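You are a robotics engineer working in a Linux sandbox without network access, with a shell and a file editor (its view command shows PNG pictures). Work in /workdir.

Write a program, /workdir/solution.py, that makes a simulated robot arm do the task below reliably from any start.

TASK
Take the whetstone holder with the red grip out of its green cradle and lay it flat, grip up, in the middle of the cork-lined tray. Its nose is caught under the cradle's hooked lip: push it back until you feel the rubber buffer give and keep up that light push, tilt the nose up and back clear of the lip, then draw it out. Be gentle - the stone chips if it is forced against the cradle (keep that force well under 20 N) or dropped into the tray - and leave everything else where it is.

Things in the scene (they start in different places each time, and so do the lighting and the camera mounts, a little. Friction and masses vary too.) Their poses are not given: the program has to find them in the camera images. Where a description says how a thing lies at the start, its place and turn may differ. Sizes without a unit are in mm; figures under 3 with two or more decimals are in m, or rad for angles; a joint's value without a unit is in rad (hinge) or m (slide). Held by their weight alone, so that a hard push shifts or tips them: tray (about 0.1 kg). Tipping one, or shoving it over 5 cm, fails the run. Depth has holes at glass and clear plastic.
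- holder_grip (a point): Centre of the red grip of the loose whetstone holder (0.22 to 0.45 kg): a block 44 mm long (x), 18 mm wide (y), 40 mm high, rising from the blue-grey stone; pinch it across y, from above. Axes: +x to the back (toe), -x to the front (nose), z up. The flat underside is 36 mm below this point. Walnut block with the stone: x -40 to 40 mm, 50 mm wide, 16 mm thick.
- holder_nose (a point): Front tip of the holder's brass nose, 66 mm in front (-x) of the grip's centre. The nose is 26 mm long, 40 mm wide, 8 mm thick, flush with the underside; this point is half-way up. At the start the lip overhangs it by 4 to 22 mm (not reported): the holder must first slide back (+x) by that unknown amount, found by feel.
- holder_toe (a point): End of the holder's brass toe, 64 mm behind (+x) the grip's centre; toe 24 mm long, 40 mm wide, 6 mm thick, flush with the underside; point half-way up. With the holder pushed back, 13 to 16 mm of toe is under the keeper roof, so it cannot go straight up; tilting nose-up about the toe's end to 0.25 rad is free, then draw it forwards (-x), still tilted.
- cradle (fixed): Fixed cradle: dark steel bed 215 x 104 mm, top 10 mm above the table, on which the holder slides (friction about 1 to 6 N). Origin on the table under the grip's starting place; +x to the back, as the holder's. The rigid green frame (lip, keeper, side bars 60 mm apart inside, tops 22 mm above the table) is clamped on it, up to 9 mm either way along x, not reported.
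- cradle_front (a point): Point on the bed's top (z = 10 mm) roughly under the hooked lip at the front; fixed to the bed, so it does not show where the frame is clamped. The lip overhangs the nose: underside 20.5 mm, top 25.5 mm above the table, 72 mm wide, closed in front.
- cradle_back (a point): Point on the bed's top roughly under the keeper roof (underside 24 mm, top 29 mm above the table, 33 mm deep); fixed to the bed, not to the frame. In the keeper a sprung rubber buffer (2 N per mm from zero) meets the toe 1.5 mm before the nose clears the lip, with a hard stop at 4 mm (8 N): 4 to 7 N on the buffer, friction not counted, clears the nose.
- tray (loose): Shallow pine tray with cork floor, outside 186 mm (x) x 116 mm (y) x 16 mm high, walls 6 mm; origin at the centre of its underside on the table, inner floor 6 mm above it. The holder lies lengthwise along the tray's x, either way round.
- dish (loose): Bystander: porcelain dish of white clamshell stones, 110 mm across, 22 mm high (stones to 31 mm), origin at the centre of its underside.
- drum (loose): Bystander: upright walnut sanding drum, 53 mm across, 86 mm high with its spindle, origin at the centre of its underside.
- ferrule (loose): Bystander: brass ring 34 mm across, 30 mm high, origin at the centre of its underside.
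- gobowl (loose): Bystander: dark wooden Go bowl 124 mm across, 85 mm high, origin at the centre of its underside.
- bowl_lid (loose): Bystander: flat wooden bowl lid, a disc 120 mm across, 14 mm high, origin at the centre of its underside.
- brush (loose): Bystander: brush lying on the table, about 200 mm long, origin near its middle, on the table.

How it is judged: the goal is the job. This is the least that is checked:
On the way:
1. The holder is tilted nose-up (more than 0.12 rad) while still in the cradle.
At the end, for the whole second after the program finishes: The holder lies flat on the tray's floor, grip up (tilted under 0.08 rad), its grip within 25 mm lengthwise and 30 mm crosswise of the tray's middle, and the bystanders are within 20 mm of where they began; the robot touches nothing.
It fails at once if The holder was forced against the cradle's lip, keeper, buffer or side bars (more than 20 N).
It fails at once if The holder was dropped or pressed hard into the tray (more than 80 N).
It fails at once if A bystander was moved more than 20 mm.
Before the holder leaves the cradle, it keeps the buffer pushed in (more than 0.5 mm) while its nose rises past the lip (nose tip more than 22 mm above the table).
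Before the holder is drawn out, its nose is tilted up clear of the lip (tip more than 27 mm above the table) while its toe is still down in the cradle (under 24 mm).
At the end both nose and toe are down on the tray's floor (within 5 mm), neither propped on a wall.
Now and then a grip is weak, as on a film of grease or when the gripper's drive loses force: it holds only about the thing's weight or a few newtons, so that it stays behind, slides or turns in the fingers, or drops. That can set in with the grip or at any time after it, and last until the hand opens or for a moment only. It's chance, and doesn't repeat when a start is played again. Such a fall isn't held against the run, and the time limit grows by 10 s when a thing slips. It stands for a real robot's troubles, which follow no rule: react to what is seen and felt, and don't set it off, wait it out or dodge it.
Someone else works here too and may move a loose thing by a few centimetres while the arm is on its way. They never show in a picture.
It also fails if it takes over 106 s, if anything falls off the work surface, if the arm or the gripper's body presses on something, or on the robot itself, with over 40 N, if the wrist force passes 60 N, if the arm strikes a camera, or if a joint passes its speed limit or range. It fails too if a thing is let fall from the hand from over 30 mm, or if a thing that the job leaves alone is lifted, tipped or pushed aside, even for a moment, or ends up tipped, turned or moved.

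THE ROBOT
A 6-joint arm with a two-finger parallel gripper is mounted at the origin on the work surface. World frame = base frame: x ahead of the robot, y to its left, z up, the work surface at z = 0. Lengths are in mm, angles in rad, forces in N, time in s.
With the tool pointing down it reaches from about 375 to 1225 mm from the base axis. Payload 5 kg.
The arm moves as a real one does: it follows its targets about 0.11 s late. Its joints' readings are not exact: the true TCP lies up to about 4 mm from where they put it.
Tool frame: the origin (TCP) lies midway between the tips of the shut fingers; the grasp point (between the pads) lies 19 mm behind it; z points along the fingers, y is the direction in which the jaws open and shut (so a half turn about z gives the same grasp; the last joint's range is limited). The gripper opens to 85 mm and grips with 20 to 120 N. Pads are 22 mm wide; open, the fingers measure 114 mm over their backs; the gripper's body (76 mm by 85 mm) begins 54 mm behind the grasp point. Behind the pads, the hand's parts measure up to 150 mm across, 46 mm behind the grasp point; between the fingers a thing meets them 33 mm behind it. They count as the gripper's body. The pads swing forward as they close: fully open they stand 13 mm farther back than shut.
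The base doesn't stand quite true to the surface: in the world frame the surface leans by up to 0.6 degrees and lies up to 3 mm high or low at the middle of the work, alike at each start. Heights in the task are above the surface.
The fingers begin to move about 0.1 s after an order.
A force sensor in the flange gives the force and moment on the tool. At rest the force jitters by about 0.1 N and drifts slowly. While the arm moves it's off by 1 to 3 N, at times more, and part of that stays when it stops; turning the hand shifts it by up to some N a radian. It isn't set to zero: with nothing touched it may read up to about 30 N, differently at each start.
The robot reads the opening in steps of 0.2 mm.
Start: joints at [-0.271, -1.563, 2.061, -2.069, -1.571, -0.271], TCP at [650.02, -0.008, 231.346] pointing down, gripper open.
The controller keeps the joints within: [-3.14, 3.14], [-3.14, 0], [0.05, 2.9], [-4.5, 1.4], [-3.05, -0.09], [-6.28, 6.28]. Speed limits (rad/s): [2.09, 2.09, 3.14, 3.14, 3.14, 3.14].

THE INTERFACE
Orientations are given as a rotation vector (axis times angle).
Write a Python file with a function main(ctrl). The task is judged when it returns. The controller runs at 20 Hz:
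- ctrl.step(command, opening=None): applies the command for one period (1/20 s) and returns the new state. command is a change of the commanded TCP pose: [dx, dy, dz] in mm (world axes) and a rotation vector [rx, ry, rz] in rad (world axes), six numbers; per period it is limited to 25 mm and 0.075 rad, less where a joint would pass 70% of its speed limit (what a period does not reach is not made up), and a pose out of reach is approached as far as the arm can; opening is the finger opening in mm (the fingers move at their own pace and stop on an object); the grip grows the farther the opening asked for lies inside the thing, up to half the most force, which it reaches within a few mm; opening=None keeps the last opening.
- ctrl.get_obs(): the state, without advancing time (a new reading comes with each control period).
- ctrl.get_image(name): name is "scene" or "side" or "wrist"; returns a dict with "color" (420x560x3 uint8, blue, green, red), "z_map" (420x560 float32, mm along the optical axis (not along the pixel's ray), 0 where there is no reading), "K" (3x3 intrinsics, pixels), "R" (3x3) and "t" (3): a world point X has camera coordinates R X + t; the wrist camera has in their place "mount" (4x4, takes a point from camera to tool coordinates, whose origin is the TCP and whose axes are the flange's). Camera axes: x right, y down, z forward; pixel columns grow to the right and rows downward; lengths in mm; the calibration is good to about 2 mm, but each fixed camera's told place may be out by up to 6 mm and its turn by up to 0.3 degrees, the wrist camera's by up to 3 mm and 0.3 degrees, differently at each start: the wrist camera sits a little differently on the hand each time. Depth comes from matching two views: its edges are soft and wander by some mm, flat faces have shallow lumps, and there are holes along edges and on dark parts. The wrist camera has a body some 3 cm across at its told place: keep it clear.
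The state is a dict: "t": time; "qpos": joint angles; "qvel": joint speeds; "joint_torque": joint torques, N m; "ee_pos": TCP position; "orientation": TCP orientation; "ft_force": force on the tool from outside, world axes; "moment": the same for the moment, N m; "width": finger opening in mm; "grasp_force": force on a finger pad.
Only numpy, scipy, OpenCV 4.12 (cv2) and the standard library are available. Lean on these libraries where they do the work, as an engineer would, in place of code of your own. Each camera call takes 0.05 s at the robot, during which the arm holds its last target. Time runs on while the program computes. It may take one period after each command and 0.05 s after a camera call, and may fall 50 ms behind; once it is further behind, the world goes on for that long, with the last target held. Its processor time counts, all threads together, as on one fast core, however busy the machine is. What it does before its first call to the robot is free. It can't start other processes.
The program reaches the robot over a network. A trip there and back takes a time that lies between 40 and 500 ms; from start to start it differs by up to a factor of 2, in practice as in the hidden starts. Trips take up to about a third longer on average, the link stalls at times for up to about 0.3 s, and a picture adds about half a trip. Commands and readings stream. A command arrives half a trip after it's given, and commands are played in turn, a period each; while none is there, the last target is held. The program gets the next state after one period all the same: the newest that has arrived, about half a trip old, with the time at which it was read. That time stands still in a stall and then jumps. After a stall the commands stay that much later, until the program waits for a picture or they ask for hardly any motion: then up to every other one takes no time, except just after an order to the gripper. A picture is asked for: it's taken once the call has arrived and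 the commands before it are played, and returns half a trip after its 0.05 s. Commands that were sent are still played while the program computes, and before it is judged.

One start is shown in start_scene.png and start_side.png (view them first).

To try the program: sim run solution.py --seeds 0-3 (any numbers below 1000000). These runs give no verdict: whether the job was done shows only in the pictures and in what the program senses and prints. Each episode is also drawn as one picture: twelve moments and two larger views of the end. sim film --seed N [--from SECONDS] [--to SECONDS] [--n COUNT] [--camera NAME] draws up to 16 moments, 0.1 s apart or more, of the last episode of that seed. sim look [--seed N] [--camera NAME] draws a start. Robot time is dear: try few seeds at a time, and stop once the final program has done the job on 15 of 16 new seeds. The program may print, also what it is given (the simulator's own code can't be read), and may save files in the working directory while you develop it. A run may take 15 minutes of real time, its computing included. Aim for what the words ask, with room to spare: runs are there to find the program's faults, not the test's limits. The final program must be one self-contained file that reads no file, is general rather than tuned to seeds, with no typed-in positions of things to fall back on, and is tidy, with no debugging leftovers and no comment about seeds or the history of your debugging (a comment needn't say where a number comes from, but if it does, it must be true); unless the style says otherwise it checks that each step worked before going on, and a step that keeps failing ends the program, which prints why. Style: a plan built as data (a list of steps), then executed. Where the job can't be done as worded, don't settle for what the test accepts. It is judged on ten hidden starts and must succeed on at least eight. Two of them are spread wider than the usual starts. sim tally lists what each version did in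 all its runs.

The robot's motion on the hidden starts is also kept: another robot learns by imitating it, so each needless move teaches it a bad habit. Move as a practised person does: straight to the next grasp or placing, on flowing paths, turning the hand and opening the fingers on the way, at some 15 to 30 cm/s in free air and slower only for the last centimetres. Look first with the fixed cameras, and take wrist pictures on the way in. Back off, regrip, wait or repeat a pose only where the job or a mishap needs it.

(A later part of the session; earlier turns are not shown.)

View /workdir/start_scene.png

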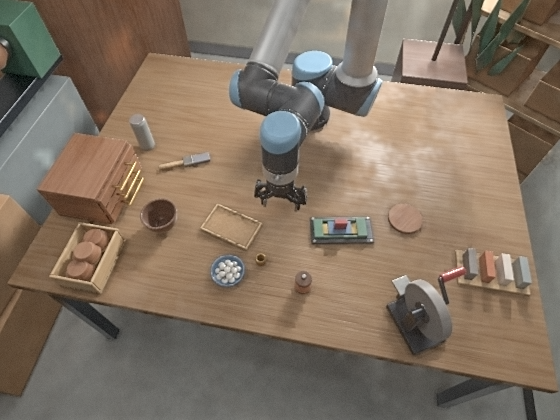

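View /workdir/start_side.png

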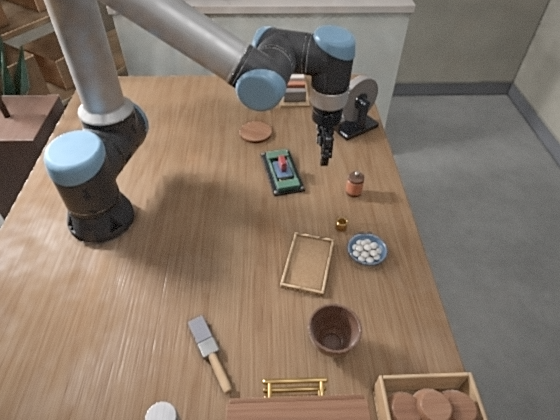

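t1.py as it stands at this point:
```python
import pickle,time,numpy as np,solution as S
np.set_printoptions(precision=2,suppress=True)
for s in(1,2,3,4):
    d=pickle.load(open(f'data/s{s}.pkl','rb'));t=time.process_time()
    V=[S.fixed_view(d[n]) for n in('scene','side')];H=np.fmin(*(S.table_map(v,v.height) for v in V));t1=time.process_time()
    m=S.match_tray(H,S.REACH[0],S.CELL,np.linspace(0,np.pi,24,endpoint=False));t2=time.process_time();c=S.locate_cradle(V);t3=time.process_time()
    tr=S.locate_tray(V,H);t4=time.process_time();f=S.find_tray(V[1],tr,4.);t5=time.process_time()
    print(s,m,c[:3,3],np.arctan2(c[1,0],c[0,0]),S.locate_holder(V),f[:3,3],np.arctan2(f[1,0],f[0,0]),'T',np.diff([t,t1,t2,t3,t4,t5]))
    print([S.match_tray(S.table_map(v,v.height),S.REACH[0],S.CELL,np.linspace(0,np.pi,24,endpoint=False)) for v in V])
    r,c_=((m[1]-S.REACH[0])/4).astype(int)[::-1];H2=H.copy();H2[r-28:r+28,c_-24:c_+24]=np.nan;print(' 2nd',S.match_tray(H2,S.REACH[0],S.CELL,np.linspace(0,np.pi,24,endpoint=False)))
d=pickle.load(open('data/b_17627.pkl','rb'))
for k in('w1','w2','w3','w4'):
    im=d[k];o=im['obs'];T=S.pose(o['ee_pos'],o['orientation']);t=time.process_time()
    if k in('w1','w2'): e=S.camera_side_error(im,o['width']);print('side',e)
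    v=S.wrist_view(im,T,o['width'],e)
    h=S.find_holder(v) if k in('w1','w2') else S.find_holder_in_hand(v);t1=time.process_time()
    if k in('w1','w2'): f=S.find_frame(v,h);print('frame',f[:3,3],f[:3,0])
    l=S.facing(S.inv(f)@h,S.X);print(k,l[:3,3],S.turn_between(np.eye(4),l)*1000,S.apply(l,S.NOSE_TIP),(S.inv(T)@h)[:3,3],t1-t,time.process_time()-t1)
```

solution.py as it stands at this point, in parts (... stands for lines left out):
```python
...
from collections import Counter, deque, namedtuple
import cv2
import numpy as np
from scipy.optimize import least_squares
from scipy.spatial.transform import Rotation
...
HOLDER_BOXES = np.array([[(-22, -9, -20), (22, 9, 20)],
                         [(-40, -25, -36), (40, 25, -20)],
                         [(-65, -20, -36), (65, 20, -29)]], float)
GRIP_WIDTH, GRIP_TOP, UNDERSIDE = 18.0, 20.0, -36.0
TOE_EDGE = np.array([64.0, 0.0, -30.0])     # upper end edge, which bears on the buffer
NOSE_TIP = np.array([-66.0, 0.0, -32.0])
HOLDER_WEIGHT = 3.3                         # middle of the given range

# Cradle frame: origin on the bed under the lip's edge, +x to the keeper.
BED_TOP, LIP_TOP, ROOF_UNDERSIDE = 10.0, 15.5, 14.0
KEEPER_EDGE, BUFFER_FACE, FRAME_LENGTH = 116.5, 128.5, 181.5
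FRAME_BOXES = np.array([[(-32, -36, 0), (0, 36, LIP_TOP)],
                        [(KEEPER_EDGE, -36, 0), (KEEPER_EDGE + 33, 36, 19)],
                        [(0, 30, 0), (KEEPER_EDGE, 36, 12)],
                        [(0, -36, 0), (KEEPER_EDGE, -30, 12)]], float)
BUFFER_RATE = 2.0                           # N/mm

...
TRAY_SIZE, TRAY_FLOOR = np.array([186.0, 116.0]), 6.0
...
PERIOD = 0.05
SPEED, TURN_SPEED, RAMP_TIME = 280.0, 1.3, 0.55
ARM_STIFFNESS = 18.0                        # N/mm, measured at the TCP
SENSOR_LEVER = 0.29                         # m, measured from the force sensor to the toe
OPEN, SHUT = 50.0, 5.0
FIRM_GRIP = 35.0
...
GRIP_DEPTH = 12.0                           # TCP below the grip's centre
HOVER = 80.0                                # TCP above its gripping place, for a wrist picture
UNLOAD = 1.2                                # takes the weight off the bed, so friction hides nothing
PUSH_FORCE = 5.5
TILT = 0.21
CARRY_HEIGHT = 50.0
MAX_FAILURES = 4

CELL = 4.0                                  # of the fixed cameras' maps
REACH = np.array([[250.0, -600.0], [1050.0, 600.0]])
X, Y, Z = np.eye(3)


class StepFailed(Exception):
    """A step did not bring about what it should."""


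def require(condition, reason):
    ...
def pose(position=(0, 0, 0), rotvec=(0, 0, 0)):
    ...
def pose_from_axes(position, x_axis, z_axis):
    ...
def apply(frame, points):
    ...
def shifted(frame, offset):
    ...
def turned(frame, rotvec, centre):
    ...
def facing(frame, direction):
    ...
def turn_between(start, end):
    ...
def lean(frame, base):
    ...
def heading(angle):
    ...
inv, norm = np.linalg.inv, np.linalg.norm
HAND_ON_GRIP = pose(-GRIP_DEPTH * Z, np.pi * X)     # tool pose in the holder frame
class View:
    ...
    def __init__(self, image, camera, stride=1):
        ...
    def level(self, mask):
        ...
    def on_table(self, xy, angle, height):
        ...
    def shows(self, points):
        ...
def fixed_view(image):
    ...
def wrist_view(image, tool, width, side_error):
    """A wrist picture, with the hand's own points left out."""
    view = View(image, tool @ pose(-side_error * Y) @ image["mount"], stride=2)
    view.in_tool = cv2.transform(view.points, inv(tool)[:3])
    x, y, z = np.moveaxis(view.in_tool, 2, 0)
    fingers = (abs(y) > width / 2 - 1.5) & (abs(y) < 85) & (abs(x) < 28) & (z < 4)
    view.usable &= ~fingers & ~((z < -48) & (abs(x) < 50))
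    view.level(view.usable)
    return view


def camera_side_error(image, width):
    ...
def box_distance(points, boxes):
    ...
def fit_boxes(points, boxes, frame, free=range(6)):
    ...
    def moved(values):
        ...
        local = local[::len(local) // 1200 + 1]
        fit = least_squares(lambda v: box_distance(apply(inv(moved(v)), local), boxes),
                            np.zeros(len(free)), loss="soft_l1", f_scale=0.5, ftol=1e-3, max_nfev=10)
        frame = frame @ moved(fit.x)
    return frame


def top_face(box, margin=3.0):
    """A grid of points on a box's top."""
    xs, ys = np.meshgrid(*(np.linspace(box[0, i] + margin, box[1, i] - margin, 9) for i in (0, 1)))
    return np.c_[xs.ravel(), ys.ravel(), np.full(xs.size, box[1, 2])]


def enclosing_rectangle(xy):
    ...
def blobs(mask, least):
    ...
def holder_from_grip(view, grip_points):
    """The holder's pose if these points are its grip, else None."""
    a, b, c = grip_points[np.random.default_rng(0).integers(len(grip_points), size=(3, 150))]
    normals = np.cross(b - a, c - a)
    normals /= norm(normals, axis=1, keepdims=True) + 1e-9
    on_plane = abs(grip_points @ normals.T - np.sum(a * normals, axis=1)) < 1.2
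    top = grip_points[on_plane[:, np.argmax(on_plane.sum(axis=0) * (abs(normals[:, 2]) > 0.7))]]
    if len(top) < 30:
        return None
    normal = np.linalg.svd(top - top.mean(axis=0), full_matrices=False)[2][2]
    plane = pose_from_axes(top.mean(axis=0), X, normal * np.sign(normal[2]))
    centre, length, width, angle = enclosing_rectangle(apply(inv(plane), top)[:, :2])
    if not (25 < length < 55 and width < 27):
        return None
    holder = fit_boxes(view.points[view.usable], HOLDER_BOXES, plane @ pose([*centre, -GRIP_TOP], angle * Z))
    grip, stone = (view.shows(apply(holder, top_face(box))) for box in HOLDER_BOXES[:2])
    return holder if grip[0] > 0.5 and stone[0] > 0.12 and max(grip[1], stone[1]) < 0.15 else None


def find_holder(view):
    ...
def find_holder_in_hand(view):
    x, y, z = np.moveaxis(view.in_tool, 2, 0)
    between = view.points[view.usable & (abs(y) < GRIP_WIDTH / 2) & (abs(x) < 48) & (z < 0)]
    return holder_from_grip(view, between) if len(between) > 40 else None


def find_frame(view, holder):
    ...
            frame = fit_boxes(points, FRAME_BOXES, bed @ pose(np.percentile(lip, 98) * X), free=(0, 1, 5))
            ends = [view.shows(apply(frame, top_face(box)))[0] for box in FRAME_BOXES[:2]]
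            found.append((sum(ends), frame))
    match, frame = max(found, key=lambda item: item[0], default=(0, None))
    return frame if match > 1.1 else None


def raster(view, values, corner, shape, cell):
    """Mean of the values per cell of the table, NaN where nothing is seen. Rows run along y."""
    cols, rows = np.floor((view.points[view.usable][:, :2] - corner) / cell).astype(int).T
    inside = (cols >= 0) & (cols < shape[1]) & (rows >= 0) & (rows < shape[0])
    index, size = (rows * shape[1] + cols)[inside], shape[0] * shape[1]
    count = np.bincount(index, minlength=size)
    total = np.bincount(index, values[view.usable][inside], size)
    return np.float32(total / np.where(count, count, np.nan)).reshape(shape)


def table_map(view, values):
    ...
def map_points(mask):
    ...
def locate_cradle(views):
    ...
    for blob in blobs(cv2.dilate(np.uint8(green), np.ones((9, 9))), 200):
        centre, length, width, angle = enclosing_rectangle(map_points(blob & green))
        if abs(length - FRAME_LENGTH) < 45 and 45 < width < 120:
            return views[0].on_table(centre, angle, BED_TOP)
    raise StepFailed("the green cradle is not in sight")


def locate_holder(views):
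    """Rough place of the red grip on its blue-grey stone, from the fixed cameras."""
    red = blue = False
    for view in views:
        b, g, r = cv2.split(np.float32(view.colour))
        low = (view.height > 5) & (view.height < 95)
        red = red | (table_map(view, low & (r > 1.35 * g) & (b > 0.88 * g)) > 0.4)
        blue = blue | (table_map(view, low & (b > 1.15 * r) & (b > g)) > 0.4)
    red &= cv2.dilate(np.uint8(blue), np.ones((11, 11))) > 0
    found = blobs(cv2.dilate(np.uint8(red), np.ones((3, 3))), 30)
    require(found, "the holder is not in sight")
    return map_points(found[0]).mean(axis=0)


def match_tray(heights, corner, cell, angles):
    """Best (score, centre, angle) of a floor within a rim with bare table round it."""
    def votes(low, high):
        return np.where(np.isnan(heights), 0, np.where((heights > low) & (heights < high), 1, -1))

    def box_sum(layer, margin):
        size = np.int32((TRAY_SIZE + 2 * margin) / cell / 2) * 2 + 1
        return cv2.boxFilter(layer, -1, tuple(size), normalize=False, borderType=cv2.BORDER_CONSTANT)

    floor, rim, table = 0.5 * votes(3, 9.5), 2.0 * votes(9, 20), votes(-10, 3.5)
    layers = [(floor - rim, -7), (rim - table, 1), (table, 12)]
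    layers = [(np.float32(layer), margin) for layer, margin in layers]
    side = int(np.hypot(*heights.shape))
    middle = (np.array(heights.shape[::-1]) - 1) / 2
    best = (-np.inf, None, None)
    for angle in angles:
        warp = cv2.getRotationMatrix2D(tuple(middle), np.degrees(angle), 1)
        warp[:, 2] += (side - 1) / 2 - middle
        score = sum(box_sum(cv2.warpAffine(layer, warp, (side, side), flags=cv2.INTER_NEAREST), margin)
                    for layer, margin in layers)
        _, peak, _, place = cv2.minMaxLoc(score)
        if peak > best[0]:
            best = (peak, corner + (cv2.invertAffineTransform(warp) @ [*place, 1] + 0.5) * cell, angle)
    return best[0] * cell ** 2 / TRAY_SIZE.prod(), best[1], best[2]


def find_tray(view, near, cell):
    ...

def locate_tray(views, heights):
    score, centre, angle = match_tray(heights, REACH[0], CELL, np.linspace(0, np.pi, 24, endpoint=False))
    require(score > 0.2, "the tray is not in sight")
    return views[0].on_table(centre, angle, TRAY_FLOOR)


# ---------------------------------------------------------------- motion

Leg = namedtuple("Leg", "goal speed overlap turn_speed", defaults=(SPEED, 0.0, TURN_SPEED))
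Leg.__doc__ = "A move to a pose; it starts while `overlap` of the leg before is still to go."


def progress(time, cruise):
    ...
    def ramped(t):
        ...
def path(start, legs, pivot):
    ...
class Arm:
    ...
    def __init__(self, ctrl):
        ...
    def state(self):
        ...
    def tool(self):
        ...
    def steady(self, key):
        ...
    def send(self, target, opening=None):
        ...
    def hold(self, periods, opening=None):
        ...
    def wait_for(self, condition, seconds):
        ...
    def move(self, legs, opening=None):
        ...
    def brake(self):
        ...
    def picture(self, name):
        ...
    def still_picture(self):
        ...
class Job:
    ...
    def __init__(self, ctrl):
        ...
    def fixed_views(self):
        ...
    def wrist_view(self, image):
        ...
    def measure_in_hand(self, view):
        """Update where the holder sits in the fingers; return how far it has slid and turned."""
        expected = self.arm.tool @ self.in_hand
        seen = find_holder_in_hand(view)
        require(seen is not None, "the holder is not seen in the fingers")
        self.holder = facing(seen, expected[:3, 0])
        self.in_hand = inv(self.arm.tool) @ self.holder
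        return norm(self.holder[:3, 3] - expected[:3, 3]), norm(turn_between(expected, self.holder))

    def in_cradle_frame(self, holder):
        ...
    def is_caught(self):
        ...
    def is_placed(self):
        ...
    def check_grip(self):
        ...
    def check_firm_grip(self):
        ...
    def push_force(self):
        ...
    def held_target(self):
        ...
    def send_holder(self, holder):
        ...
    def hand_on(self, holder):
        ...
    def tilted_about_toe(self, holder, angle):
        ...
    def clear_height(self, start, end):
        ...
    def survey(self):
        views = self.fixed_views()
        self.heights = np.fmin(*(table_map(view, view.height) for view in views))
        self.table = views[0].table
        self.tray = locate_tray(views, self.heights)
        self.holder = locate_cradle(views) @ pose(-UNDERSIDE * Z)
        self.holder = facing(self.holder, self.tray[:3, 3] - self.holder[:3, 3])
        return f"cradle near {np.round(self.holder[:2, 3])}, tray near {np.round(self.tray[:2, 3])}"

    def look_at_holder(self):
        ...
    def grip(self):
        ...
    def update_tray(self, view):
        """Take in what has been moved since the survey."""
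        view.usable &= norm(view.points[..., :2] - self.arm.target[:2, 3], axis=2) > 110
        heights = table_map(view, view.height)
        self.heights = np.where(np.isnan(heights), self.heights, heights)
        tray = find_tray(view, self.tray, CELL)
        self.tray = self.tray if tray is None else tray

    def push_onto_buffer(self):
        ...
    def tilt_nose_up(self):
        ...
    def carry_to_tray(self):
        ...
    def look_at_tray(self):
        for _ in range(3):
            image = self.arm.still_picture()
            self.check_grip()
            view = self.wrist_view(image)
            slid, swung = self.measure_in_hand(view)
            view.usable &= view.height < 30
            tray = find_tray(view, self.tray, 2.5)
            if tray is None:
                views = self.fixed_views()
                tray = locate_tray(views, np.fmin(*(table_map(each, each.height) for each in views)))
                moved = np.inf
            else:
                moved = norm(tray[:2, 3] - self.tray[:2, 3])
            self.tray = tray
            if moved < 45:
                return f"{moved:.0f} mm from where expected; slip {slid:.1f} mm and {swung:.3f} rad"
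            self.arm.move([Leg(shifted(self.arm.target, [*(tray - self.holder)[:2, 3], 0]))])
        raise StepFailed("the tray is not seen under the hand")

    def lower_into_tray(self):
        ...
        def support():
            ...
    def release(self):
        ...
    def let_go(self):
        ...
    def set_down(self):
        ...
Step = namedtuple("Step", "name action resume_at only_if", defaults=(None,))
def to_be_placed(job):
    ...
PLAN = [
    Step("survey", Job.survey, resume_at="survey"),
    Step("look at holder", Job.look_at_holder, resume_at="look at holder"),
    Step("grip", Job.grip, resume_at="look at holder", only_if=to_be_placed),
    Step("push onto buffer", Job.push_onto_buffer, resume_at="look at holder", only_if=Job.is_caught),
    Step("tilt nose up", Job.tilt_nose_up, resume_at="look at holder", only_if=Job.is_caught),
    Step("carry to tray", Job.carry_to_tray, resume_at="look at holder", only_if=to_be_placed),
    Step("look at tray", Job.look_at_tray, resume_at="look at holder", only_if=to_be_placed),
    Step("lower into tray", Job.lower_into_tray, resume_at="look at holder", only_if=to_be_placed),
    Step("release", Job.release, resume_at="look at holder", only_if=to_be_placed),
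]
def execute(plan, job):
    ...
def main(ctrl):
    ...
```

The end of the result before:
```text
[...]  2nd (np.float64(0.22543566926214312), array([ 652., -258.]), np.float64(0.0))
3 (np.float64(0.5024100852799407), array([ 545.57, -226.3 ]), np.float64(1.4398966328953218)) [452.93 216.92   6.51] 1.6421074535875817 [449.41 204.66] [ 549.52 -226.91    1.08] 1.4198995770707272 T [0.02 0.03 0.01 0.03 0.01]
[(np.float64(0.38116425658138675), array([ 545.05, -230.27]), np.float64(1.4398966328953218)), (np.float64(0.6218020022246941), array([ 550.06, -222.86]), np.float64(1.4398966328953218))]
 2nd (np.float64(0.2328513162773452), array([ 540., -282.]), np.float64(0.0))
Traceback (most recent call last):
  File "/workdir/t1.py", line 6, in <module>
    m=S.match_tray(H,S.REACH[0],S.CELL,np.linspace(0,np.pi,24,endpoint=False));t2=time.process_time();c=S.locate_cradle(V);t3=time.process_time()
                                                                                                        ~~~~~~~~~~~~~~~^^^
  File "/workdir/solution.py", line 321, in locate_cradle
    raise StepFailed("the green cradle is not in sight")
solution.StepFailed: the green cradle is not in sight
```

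```bash
cd /workdir; cat > t2.py <<'E'
import pickle,numpy as np,solution as S,cv2
rows=[]
for s in(1,2,3,4):
    d=pickle.load(open(f'data/s{s}.pkl','rb'));r_=[]
    for n in('scene','side'):
        v=S.fixed_view(d[n]);b,g,r=cv2.split(np.float32(v.colour));m=(g>1.08*r)&(g>1.03*b)&(v.height>12)&(v.height<40)
        G=S.table_map(v,m);H=S.table_map(v,v.height)
        r_+= [cv2.cvtColor(np.uint8(np.nan_to_num(G,nan=.3)*255),8),cv2.applyColorMap(np.uint8(np.clip(np.nan_to_num(H,nan=-5)*8+40,0,255)),cv2.COLORMAP_TURBO)]
        print(s,n,np.median(v.colour[m&v.usable],0))
    rows.append(np.hstack(r_))
cv2.imwrite('m.png',cv2.resize(np.vstack([np.hstack(rows[:2]),np.hstack(rows[2:])]),None,fx=1.2,fy=1.2))
E
python3 t2.py
```

View /workdir/m.png

```text
1 scene [124. 138. 115.]
1 side [157.5 168.  150. ]
2 scene [100.5 113.   96. ]
2 side [90. 98. 85.]
3 scene [116. 129. 111.]
3 side [ 93. 102.  86.]
4 scene [ 91. 103.  90.]
4 side [ 91. 104.  90.]
```

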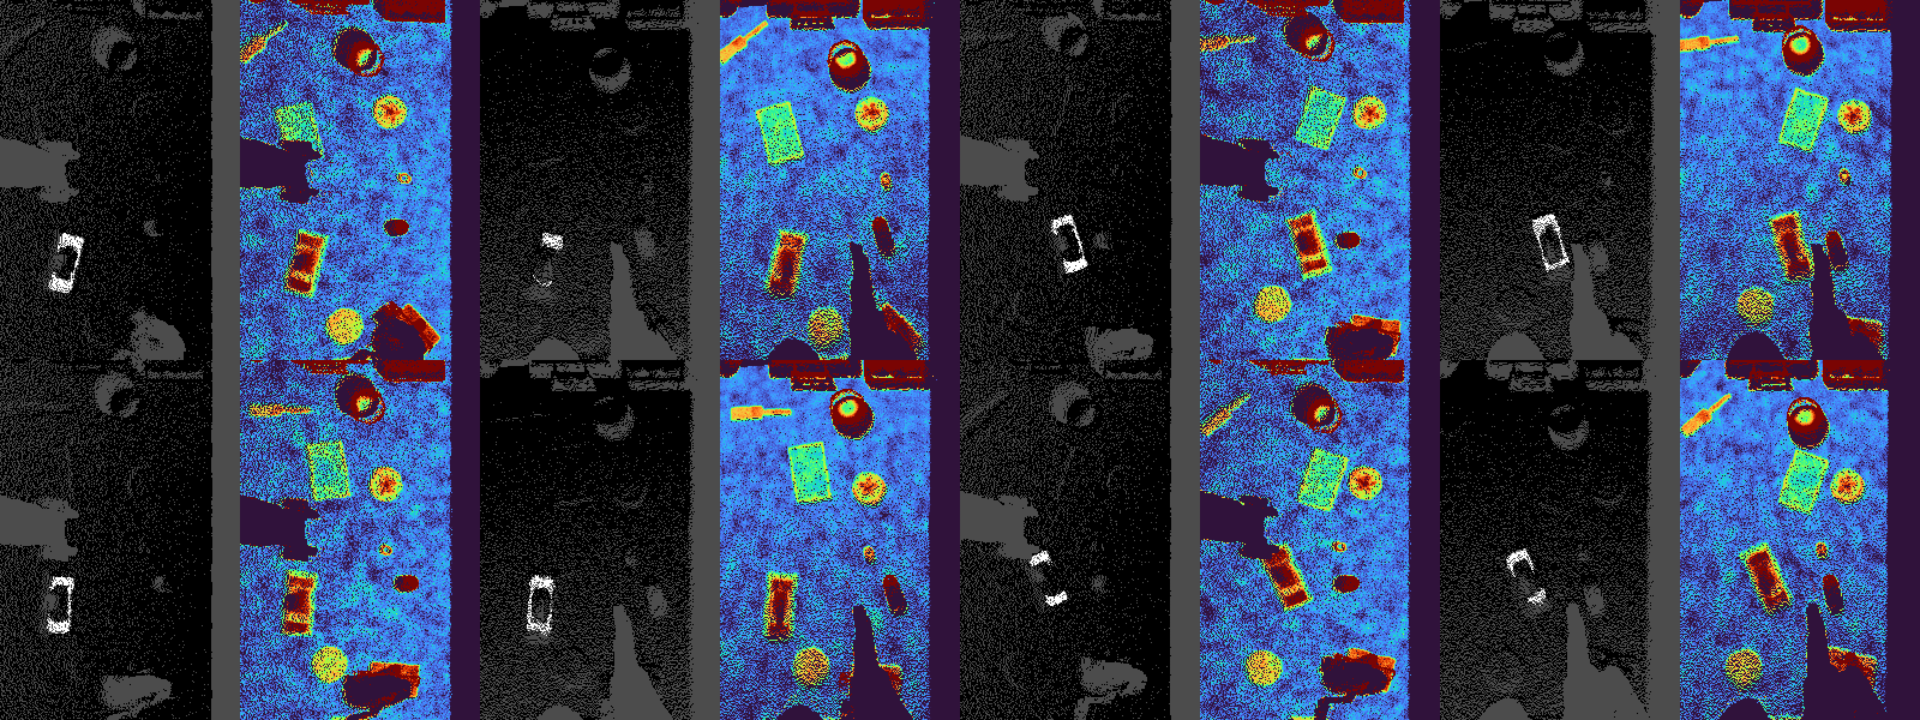

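```bash
cd /workdir; python3 - <<'E'
s=open('solution.py').read()
a=s.index('def raster(');b=s.index('def locate_holder(')
s=s[:a]+'''def raster(views, values, corner, shape, cell):
    """Mean of the views' values per cell of the table, NaN where nothing is seen. Rows run along y."""
    xy = np.concatenate([view.points[view.usable][:, :2] for view in views])
    values = np.concatenate([values(view)[view.usable] for view in views])
    cols, rows = np.floor((xy - corner) / cell).astype(int).T
    inside = (cols >= 0) & (cols < shape[1]) & (rows >= 0) & (rows < shape[0])
    index = (rows * shape[1] + cols)[inside]
    sums = [np.bincount(index, weights, shape[0] * shape[1]).reshape(shape).astype(np.float32)
            for weights in (values[inside], None)]
    total, count = (layer + 0.05 * cv2.blur(layer, (3, 3)) for layer in sums)     # fills pinholes
    return total / np.where(count > 1e-3, count, np.nan)


def table_map(views, values=lambda view: view.height):
    return raster(views, values, REACH[0], np.int32((REACH[1] - REACH[0]) / CELL)[::-1], CELL)


def map_points(mask):
    return (np.argwhere(mask)[:, ::-1] + 0.5) * CELL + REACH[0]


def votes(values, low, high):
    """+1 where a map lies in the range, -1 where it does not, 0 where it is unknown."""
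    return np.where(np.isnan(values), 0, np.where((values > low) & (values < high), 1, -1))


def match_rectangles(zones, corner, cell, angles):
    """Best (score, centre, angle) of nested rectangles, each a (map of votes, size), inmost first."""
    outside = [zone[0] for zone in zones[1:]] + [0]
    layers = [(np.float32(inner - outer), tuple(np.int32(np.divide(size, 2 * cell)) * 2 + 1))
              for (inner, size), outer in zip(zones, outside)]
    shape = np.array(zones[0][0].shape[::-1])
    side, middle = int(norm(shape)), (shape - 1) / 2
    best = (-np.inf, None, None)
    for angle in angles:
        warp = cv2.getRotationMatrix2D(tuple(middle), np.degrees(angle), 1)
        warp[:, 2] += (side - 1) / 2 - middle
        score = sum(cv2.boxFilter(cv2.warpAffine(layer, warp, (side, side), flags=cv2.INTER_NEAREST),
                                  -1, size, normalize=False, borderType=cv2.BORDER_CONSTANT)
                    for layer, size in layers)
        _, peak, _, place = cv2.minMaxLoc(score)
        if peak > best[0]:
            best = (peak, corner + (cv2.invertAffineTransform(warp) @ [*place, 1] + 0.5) * cell, angle)
    return best[0] * cell ** 2 / np.prod(zones[-2][1]), best[1], best[2]


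def locate_cradle(views, heights):
    """Rough pose of the middle of the green frame on its bed, either way round."""
    green = table_map(views, lambda view: view.colour[..., 1] > view.colour[..., 2])
    zones = [(votes(heights, 14, 75) + 0.5 * votes(green, 0.3, 2), FRAME_SIZE),
             (votes(heights, 5, 22), BED_SIZE),
             (votes(heights, -10, 6) - 1, BED_SIZE + 30)]
    score, centre, angle = match_rectangles(zones, REACH[0], CELL, ALL_ANGLES)
    require(score > 0.35, "the cradle is not in sight")
    return views[0].on_table(centre, angle, BED_TOP)


'''+s[b:]
s=s.replace('''    red = blue = False
    for view in views:
        b, g, r = cv2.split(np.float32(view.colour))
        low = (view.height > 5) & (view.height < 95)
        red = red | (table_map(view, low & (r > 1.35 * g) & (b > 0.88 * g)) > 0.4)
        blue = blue | (table_map(view, low & (b > 1.15 * r) & (b > g)) > 0.4)
''','''    def coloured(test):
        def mask(view):
            return test(*cv2.split(np.float32(view.colour))) & (view.height > 5) & (view.height < 95)
        return table_map(views, mask) > 0.3

    red = coloured(lambda b, g, r: (r > 1.3 * g) & (b > 0.88 * g))
    blue = coloured(lambda b, g, r: (b > 1.1 * r) & (b > g))
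''')
a=s.index('def match_tray(');b=s.index('# ---------------------------------------------------------------- motion')
s=s[:a]+'''def tray_zones(heights):
    """A low floor within a rim, with nothing standing round it."""
    return [(0.5 * votes(heights, 3, 9.5), TRAY_SIZE - 14),
            (2.0 * votes(heights, 9, 20), TRAY_SIZE + 2),
            (np.minimum(votes(heights, -10, 4.5), 0), TRAY_SIZE + 26)]


def locate_tray(views, heights):
    """The tray's pose anywhere on the table."""
    score, centre, angle = match_rectangles(tray_zones(heights), REACH[0], CELL, ALL_ANGLES)
    require(score > 0.12, "the tray is not in sight")
    return views[0].on_table(centre, angle, TRAY_FLOOR)


def find_tray(view, near, cell):
    """The tray's pose within some centimetres of where it was, or None."""
    corner, cells = near[:2, 3] - 180, int(360 / cell)
    zones = tray_zones(raster([view], lambda each: each.height, corner, (cells, cells), cell))
    angle = np.arctan2(near[1, 0], near[0, 0])
    for spread, count in ((0.6, 13), (0.06, 7)):
        score, centre, angle = match_rectangles(zones, corner, cell, angle + np.linspace(-spread, spread, count))
    return view.on_table(centre, angle, TRAY_FLOOR) if score > 0.12 else None


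'''+s[b:]
s=s.replace('KEEPER_EDGE, BUFFER_FACE, FRAME_LENGTH = 116.5, 128.5, 181.5','KEEPER_EDGE, BUFFER_FACE = 116.5, 128.5\nFRAME_SIZE, BED_SIZE = np.array([181.5, 72.0]), np.array([215.0, 104.0])')
s=s.replace('X, Y, Z = np.eye(3)','ALL_ANGLES = np.linspace(0, np.pi, 30, endpoint=False)\nX, Y, Z = np.eye(3)')
s=s.replace('np.fmin(*(table_map(view, view.height) for view in views))','table_map(views)').replace('np.fmin(*(table_map(each, each.height) for each in views))','table_map(views)').replace('table_map(view, view.height)','table_map([view])').replace('locate_cradle(views) @','locate_cradle(views, self.heights) @')
open('solution.py','w').write(s)
t=open('t1.py').read()
t='''import pickle,time,numpy as np,solution as S
np.set_printoptions(precision=2,suppress=True)
om=S.match_rectangles
def mr(*a):
    r=om(*a);print('   match %.2f'%r[0],r[1],'%.2f'%r[2]);return r
S.match_rectangles=mr
for s in(1,2,3,4):
    d=pickle.load(open(f'data/s{s}.pkl','rb'));t=time.process_time();print(s)
    V=[S.fixed_view(d[n]) for n in('scene','side')];H=S.table_map(V)
    c=S.locate_cradle(V,H);tr=S.locate_tray(V,H);print(time.process_time()-t,S.locate_holder(V));f=S.find_tray(V[1],tr,4.)
    for fn,p in((S.locate_cradle,c),(S.locate_tray,tr)):
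      r,c_=((p[:2,3]-S.REACH[0])/4).astype(int)[::-1];H2=H.copy();H2[r-28:r+28,c_-24:c_+24]=0
      try: fn(V,H2)
      except S.StepFailed as e: print('   2nd:',e)
'''+t[t.index("d=pickle.load(open('data/b_"):]
open('t1.py','w').write(t)
E
OMP_NUM_THREADS=1 OPENBLAS_NUM_THREADS=1 python3 t1.py
```

```text
1
   match 1.00 [470.13 278.69] 1.78
   match 0.36 [ 451.21 -156.08] 1.36
0.10129701800000002 [462.87 269.64]
   match 0.37 [ 451.21 -156.08] 1.36
   match 0.42 [ 451.21 -156.08] 1.30
   match 0.00 [ 151.52 -108.26] 0.84
   2nd: the cradle is not in sight
   match 0.00 [ -68. -718.] 0.00
   2nd: the tray is not in sight
2
   match 0.96 [616.75 214.79] 1.26
   match 0.21 [ 658.59 -201.19] 1.88
0.09583812400000002 [605.51 213.51]
   match 0.43 [ 662.4  -199.96] 1.88
   match 0.43 [ 662.4  -199.96] 1.88
   match 0.01 [150.35 -31.85] 0.84
   2nd: the cradle is not in sight
   match 0.00 [ -68. -718.] 0.00
   2nd: the tray is not in sight
3
   match 0.92 [448.52 214.11] 1.68
   match 0.32 [ 547.97 -224.56] 1.47
0.10009780800000001 [448.81 206.33]
   match 0.38 [ 547.97 -224.56] 1.47
   match 0.44 [ 547.97 -224.56] 1.43
   match 0.00 [620.77 683.32] 0.63
   2nd: the cradle is not in sight
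   match 0.00 [ 960.03 -705.06] 1.15
   2nd: the tray is not in sight
4
   match 0.95 [537.79 126.59] 1.15
   match 0.39 [ 657.36 -197.39] 1.88
0.08652554600000006 [533.46 130.29]
   match 0.40 [ 661.16 -196.15] 1.88
   match 0.43 [ 661.13 -196.08] 1.90
   match 0.00 [584. 694.] 1.57
   2nd: the cradle is not in sight
   match 0.00 [ -68. -718.] 0.00
   2nd: the tray is not in sight
side -1.2740698
frame [486.69 215.95  13.65] [-0.24  0.97  0.  ]
w1 [51.57  0.24 36.01] [-8.03 11.7  12.96] [-14.8   -0.87   4.79] [ 2.61  4.7  80.27] 0.03710096900000015 0.031449324
side -1.352912
frame [486.65 215.46  13.5 ] [-0.24  0.97  0.  ]
w2 [51.75  0.11 36.04] [-0.04 10.67 -0.82] [-14.59   0.16   4.75] [ 1.6   0.54 35.39] 0.03292776499999994 0.031308683000000004
w3 [51.76 -1.95 35.97] [ 6.93 10.69 -2.3 ] [-14.58  -1.58   4.68] [  1.6   -1.31 -11.78] 0.029284722000000096 0.00031714999999987725
w4 [68.73 -2.17 36.91] [  7.1   22.81 -15.12] [ 2.02 -0.94  6.43] [  1.81  -1.93 -11.75] 0.03717608800000005 0.0002559810000000162
```

```bash
cd /workdir; python3 - <<'E'
s=open('solution.py').read()
s=s.replace('score > 0.12','score > 0.08')
s=s.replace('''def top_face(''','''def settle_on_tops(points, holder):
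    """Refit the holder's height and lean on its flat tops alone, away from the soft edges."""
    x, y, z = apply(inv(holder), points).T
    on_grip = (abs(x) < 17) & (abs(y) < 6)
    on_stone = (abs(x) < 36) & (abs(y) < 21) & ((abs(x) > 27) | (abs(y) > 14))
    error = z - np.where(on_grip, GRIP_TOP, -GRIP_TOP)
    flat = (on_grip | on_stone) & (abs(error) < 1.8)
    rise, along, across = np.linalg.lstsq(np.c_[np.ones(len(x)), x, y][flat], error[flat], rcond=None)[0]
    return holder @ pose(rise * Z, (across, -along, 0))


def top_face(''')
s=s.replace('''    holder = fit_boxes(view.points[view.usable], HOLDER_BOXES, plane @ pose([*centre, -GRIP_TOP], angle * Z))
''','''    points = view.points[view.usable]
    holder = fit_boxes(points, HOLDER_BOXES, plane @ pose([*centre, -GRIP_TOP], angle * Z))
    holder = settle_on_tops(points, holder)
''')
s=s.replace('''    x, y, z = np.moveaxis(view.in_tool, 2, 0)
    between = view.points[view.usable & (abs(y) < GRIP_WIDTH / 2) & (abs(x) < 48) & (z < 0)]
    return holder_from_grip(view, between) if len(between) > 40 else None
''','''    """The gripped holder's pose in the tool frame, or None. The pads leave it only their plane."""
    x, y, z = np.moveaxis(view.in_tool, 2, 0)
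    between = view.points[view.usable & (abs(y) < GRIP_WIDTH / 2) & (abs(x) < 48) & (z < 0)]
    holder = holder_from_grip(view, between) if len(between) > 40 else None
    if holder is None:
        return None
    _, _, up, centre = (inv(view.tool) @ holder)[:3].T * (1, 0, 1)
    return pose_from_axes(centre, X, up)
''')
s=s.replace("    view.in_tool = cv2","    view.tool, view.in_tool = tool, cv2")
s=s.replace('''        expected = self.arm.tool @ self.in_hand
        seen = find_holder_in_hand(view)
        require(seen is not None, "the holder is not seen in the fingers")
        self.holder = facing(seen, expected[:3, 0])
        self.in_hand = inv(self.arm.tool) @ self.holder
        return norm(self.holder[:3, 3] - expected[:3, 3]), norm(turn_between(expected, self.holder))
''','''        before, seen = self.in_hand, find_holder_in_hand(view)
        require(seen is not None, "the holder is not seen in the fingers")
        self.in_hand = facing(seen, before[:3, 0])
        self.holder = view.tool @ self.in_hand
        return norm((self.in_hand - before)[:3, 3]), norm(turn_between(before, self.in_hand))
''')
open('solution.py','w').write(s)
t=open('t1.py').read().replace('S.find_holder_in_hand(v)','T@S.find_holder_in_hand(v)');open('t1.py','w').write(t)
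E
OMP_NUM_THREADS=1 OPENBLAS_NUM_THREADS=1 python3 t1.py | tail -8
cat > rec.py <<'E'

# ---- development recorder (appended to solution.py for trial runs)
import pickle as _pk
_main = main
class _Rec:
    def __init__(s,c): s.c=c; s.log=[]; s.ims=[]
    def get_obs(s): return s.c.get_obs()
    def step(s,cmd,op=None):
        o=s.c.step(cmd,op); s.log.append((np.array(cmd),op,o)); return o
    def get_image(s,n):
        im=s.c.get_image(n); s.ims.append((n,len(s.log),dict(im,obs=s.c.get_obs()))); return im
def main(ctrl):
    r=_Rec(ctrl); name=int(abs(ctrl.get_obs()['ft_force'][0])*1e4); print('rec',name)
    try: _main(r)
    finally: _pk.dump((r.log,r.ims),open(f'/workdir/data/r_{name}.pkl','wb'))
E
cat solution.py rec.py > dev.py; sim run dev.py --seeds 1-2
```

```text
side -1.2740698
frame [486.69 215.95  13.65] [-0.24  0.97  0.  ]
w1 [51.57  0.24 36.06] [-0.89  1.23 12.96] [-14.47  -0.64   4.14] [ 2.61  4.7  80.22] 0.035961836999999885 0.028453532000000115
side -1.352912
frame [486.65 215.46  13.5 ] [-0.24  0.97  0.  ]
w2 [51.75  0.11 36.08] [ 1.74 -0.7  -0.83] [-14.23   0.22   4.03] [ 1.6   0.54 35.35] 0.030345033000000132 0.023242237999999915
w3 [51.75 -0.64 36.06] [8.45 0.1  6.84] [-14.25  -0.82   4.07] [  1.6    0.   -11.86] 0.02281801700000008 0.00012461099999994119
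w4 [68.72 -0.24 37.05] [9.24 4.42 6.32] [ 2.58 -0.36  5.34] [  1.8    0.   -11.88] 0.026494389999999868 0.0001304300000000147
seed 1: ran (16.61 s, 0.21 s of it while the program computed)
  peaks (forces smoothed over 0.04 s; joint_speed as a share of its limit): {'wrist_N': 15.77, 'joint_speed': 0.48}
  printed:
    rec 17627
      0.5 s  survey: cradle near [470. 279.], tray near [ 451. -156.]
      3.0 s  look at holder: in the cradle, nose 14.3 mm past the lip's edge, tilt 0.002
      4.4 s  grip: width 17.1 mm, 59 N
      6.5 s  push onto buffer: 4.7 N after 15.1 mm, where the camera foretold 15.2
      8.3 s  tilt nose up: tilt 0.211, nose 42.7 and toe 17.4 mm high, push 3.2 to 5.4 N, slip 0.5 mm and 0.001 rad
     11.5 s  carry to tray: at 50 mm
     12.0 s  look at tray: 7 mm from where expected; slip 0.1 mm and 0.005 rad
     13.7 s  lower into tray: floor felt with 6.6 N, -0.0 mm from where it was seen
     15.2 s  release: (-0.4, 0.1) mm off the middle, 0.1 mm off the floor, leaning 0.002
    Done: the holder lies in the tray.
seed 2: ran (15.61 s, 0.26 s of it while the program computed)
  peaks (forces smoothed over 0.04 s; joint_speed as a share of its limit): {'wrist_N': 8.44, 'joint_speed': 0.49}; upsets: ['tray was moved 19 mm at 10.0 s']
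  printed:
    rec 4924
      0.4 s  survey: cradle near [617. 215.], tray near [ 659. -201.]
      2.9 s  look at holder: in the cradle, nose 9.9 mm past the lip's edge, tilt 0.001
      4.3 s  grip: width 17.1 mm, 59 N
      6.0 s  push onto buffer: 4.8 N after 10.2 mm, where the camera foretold 10.7
      7.7 s  tilt nose up: tilt 0.212, nose 42.7 and toe 17.3 mm high, push 3.8 to 5.3 N, slip 0.4 mm and 0.002 rad
     10.7 s  carry to tray: at 50 mm
     11.0 s  look at tray: 22 mm from where expected; slip 0.1 mm and 0.004 rad
     12.8 s  lower into tray: floor felt with 4.6 N, -0.1 mm from where it was seen
     14.3 s  release: (-0.7, 0.4) mm off the middle, 0.0 mm off the floor, leaning 0.002
    Done: the holder lies in the tray.
seed 1 drawn, picture: /workdir/pics/film_7_1.png
seed 2 drawn, picture: /workdir/pics/film_7_2.png
2 run
```

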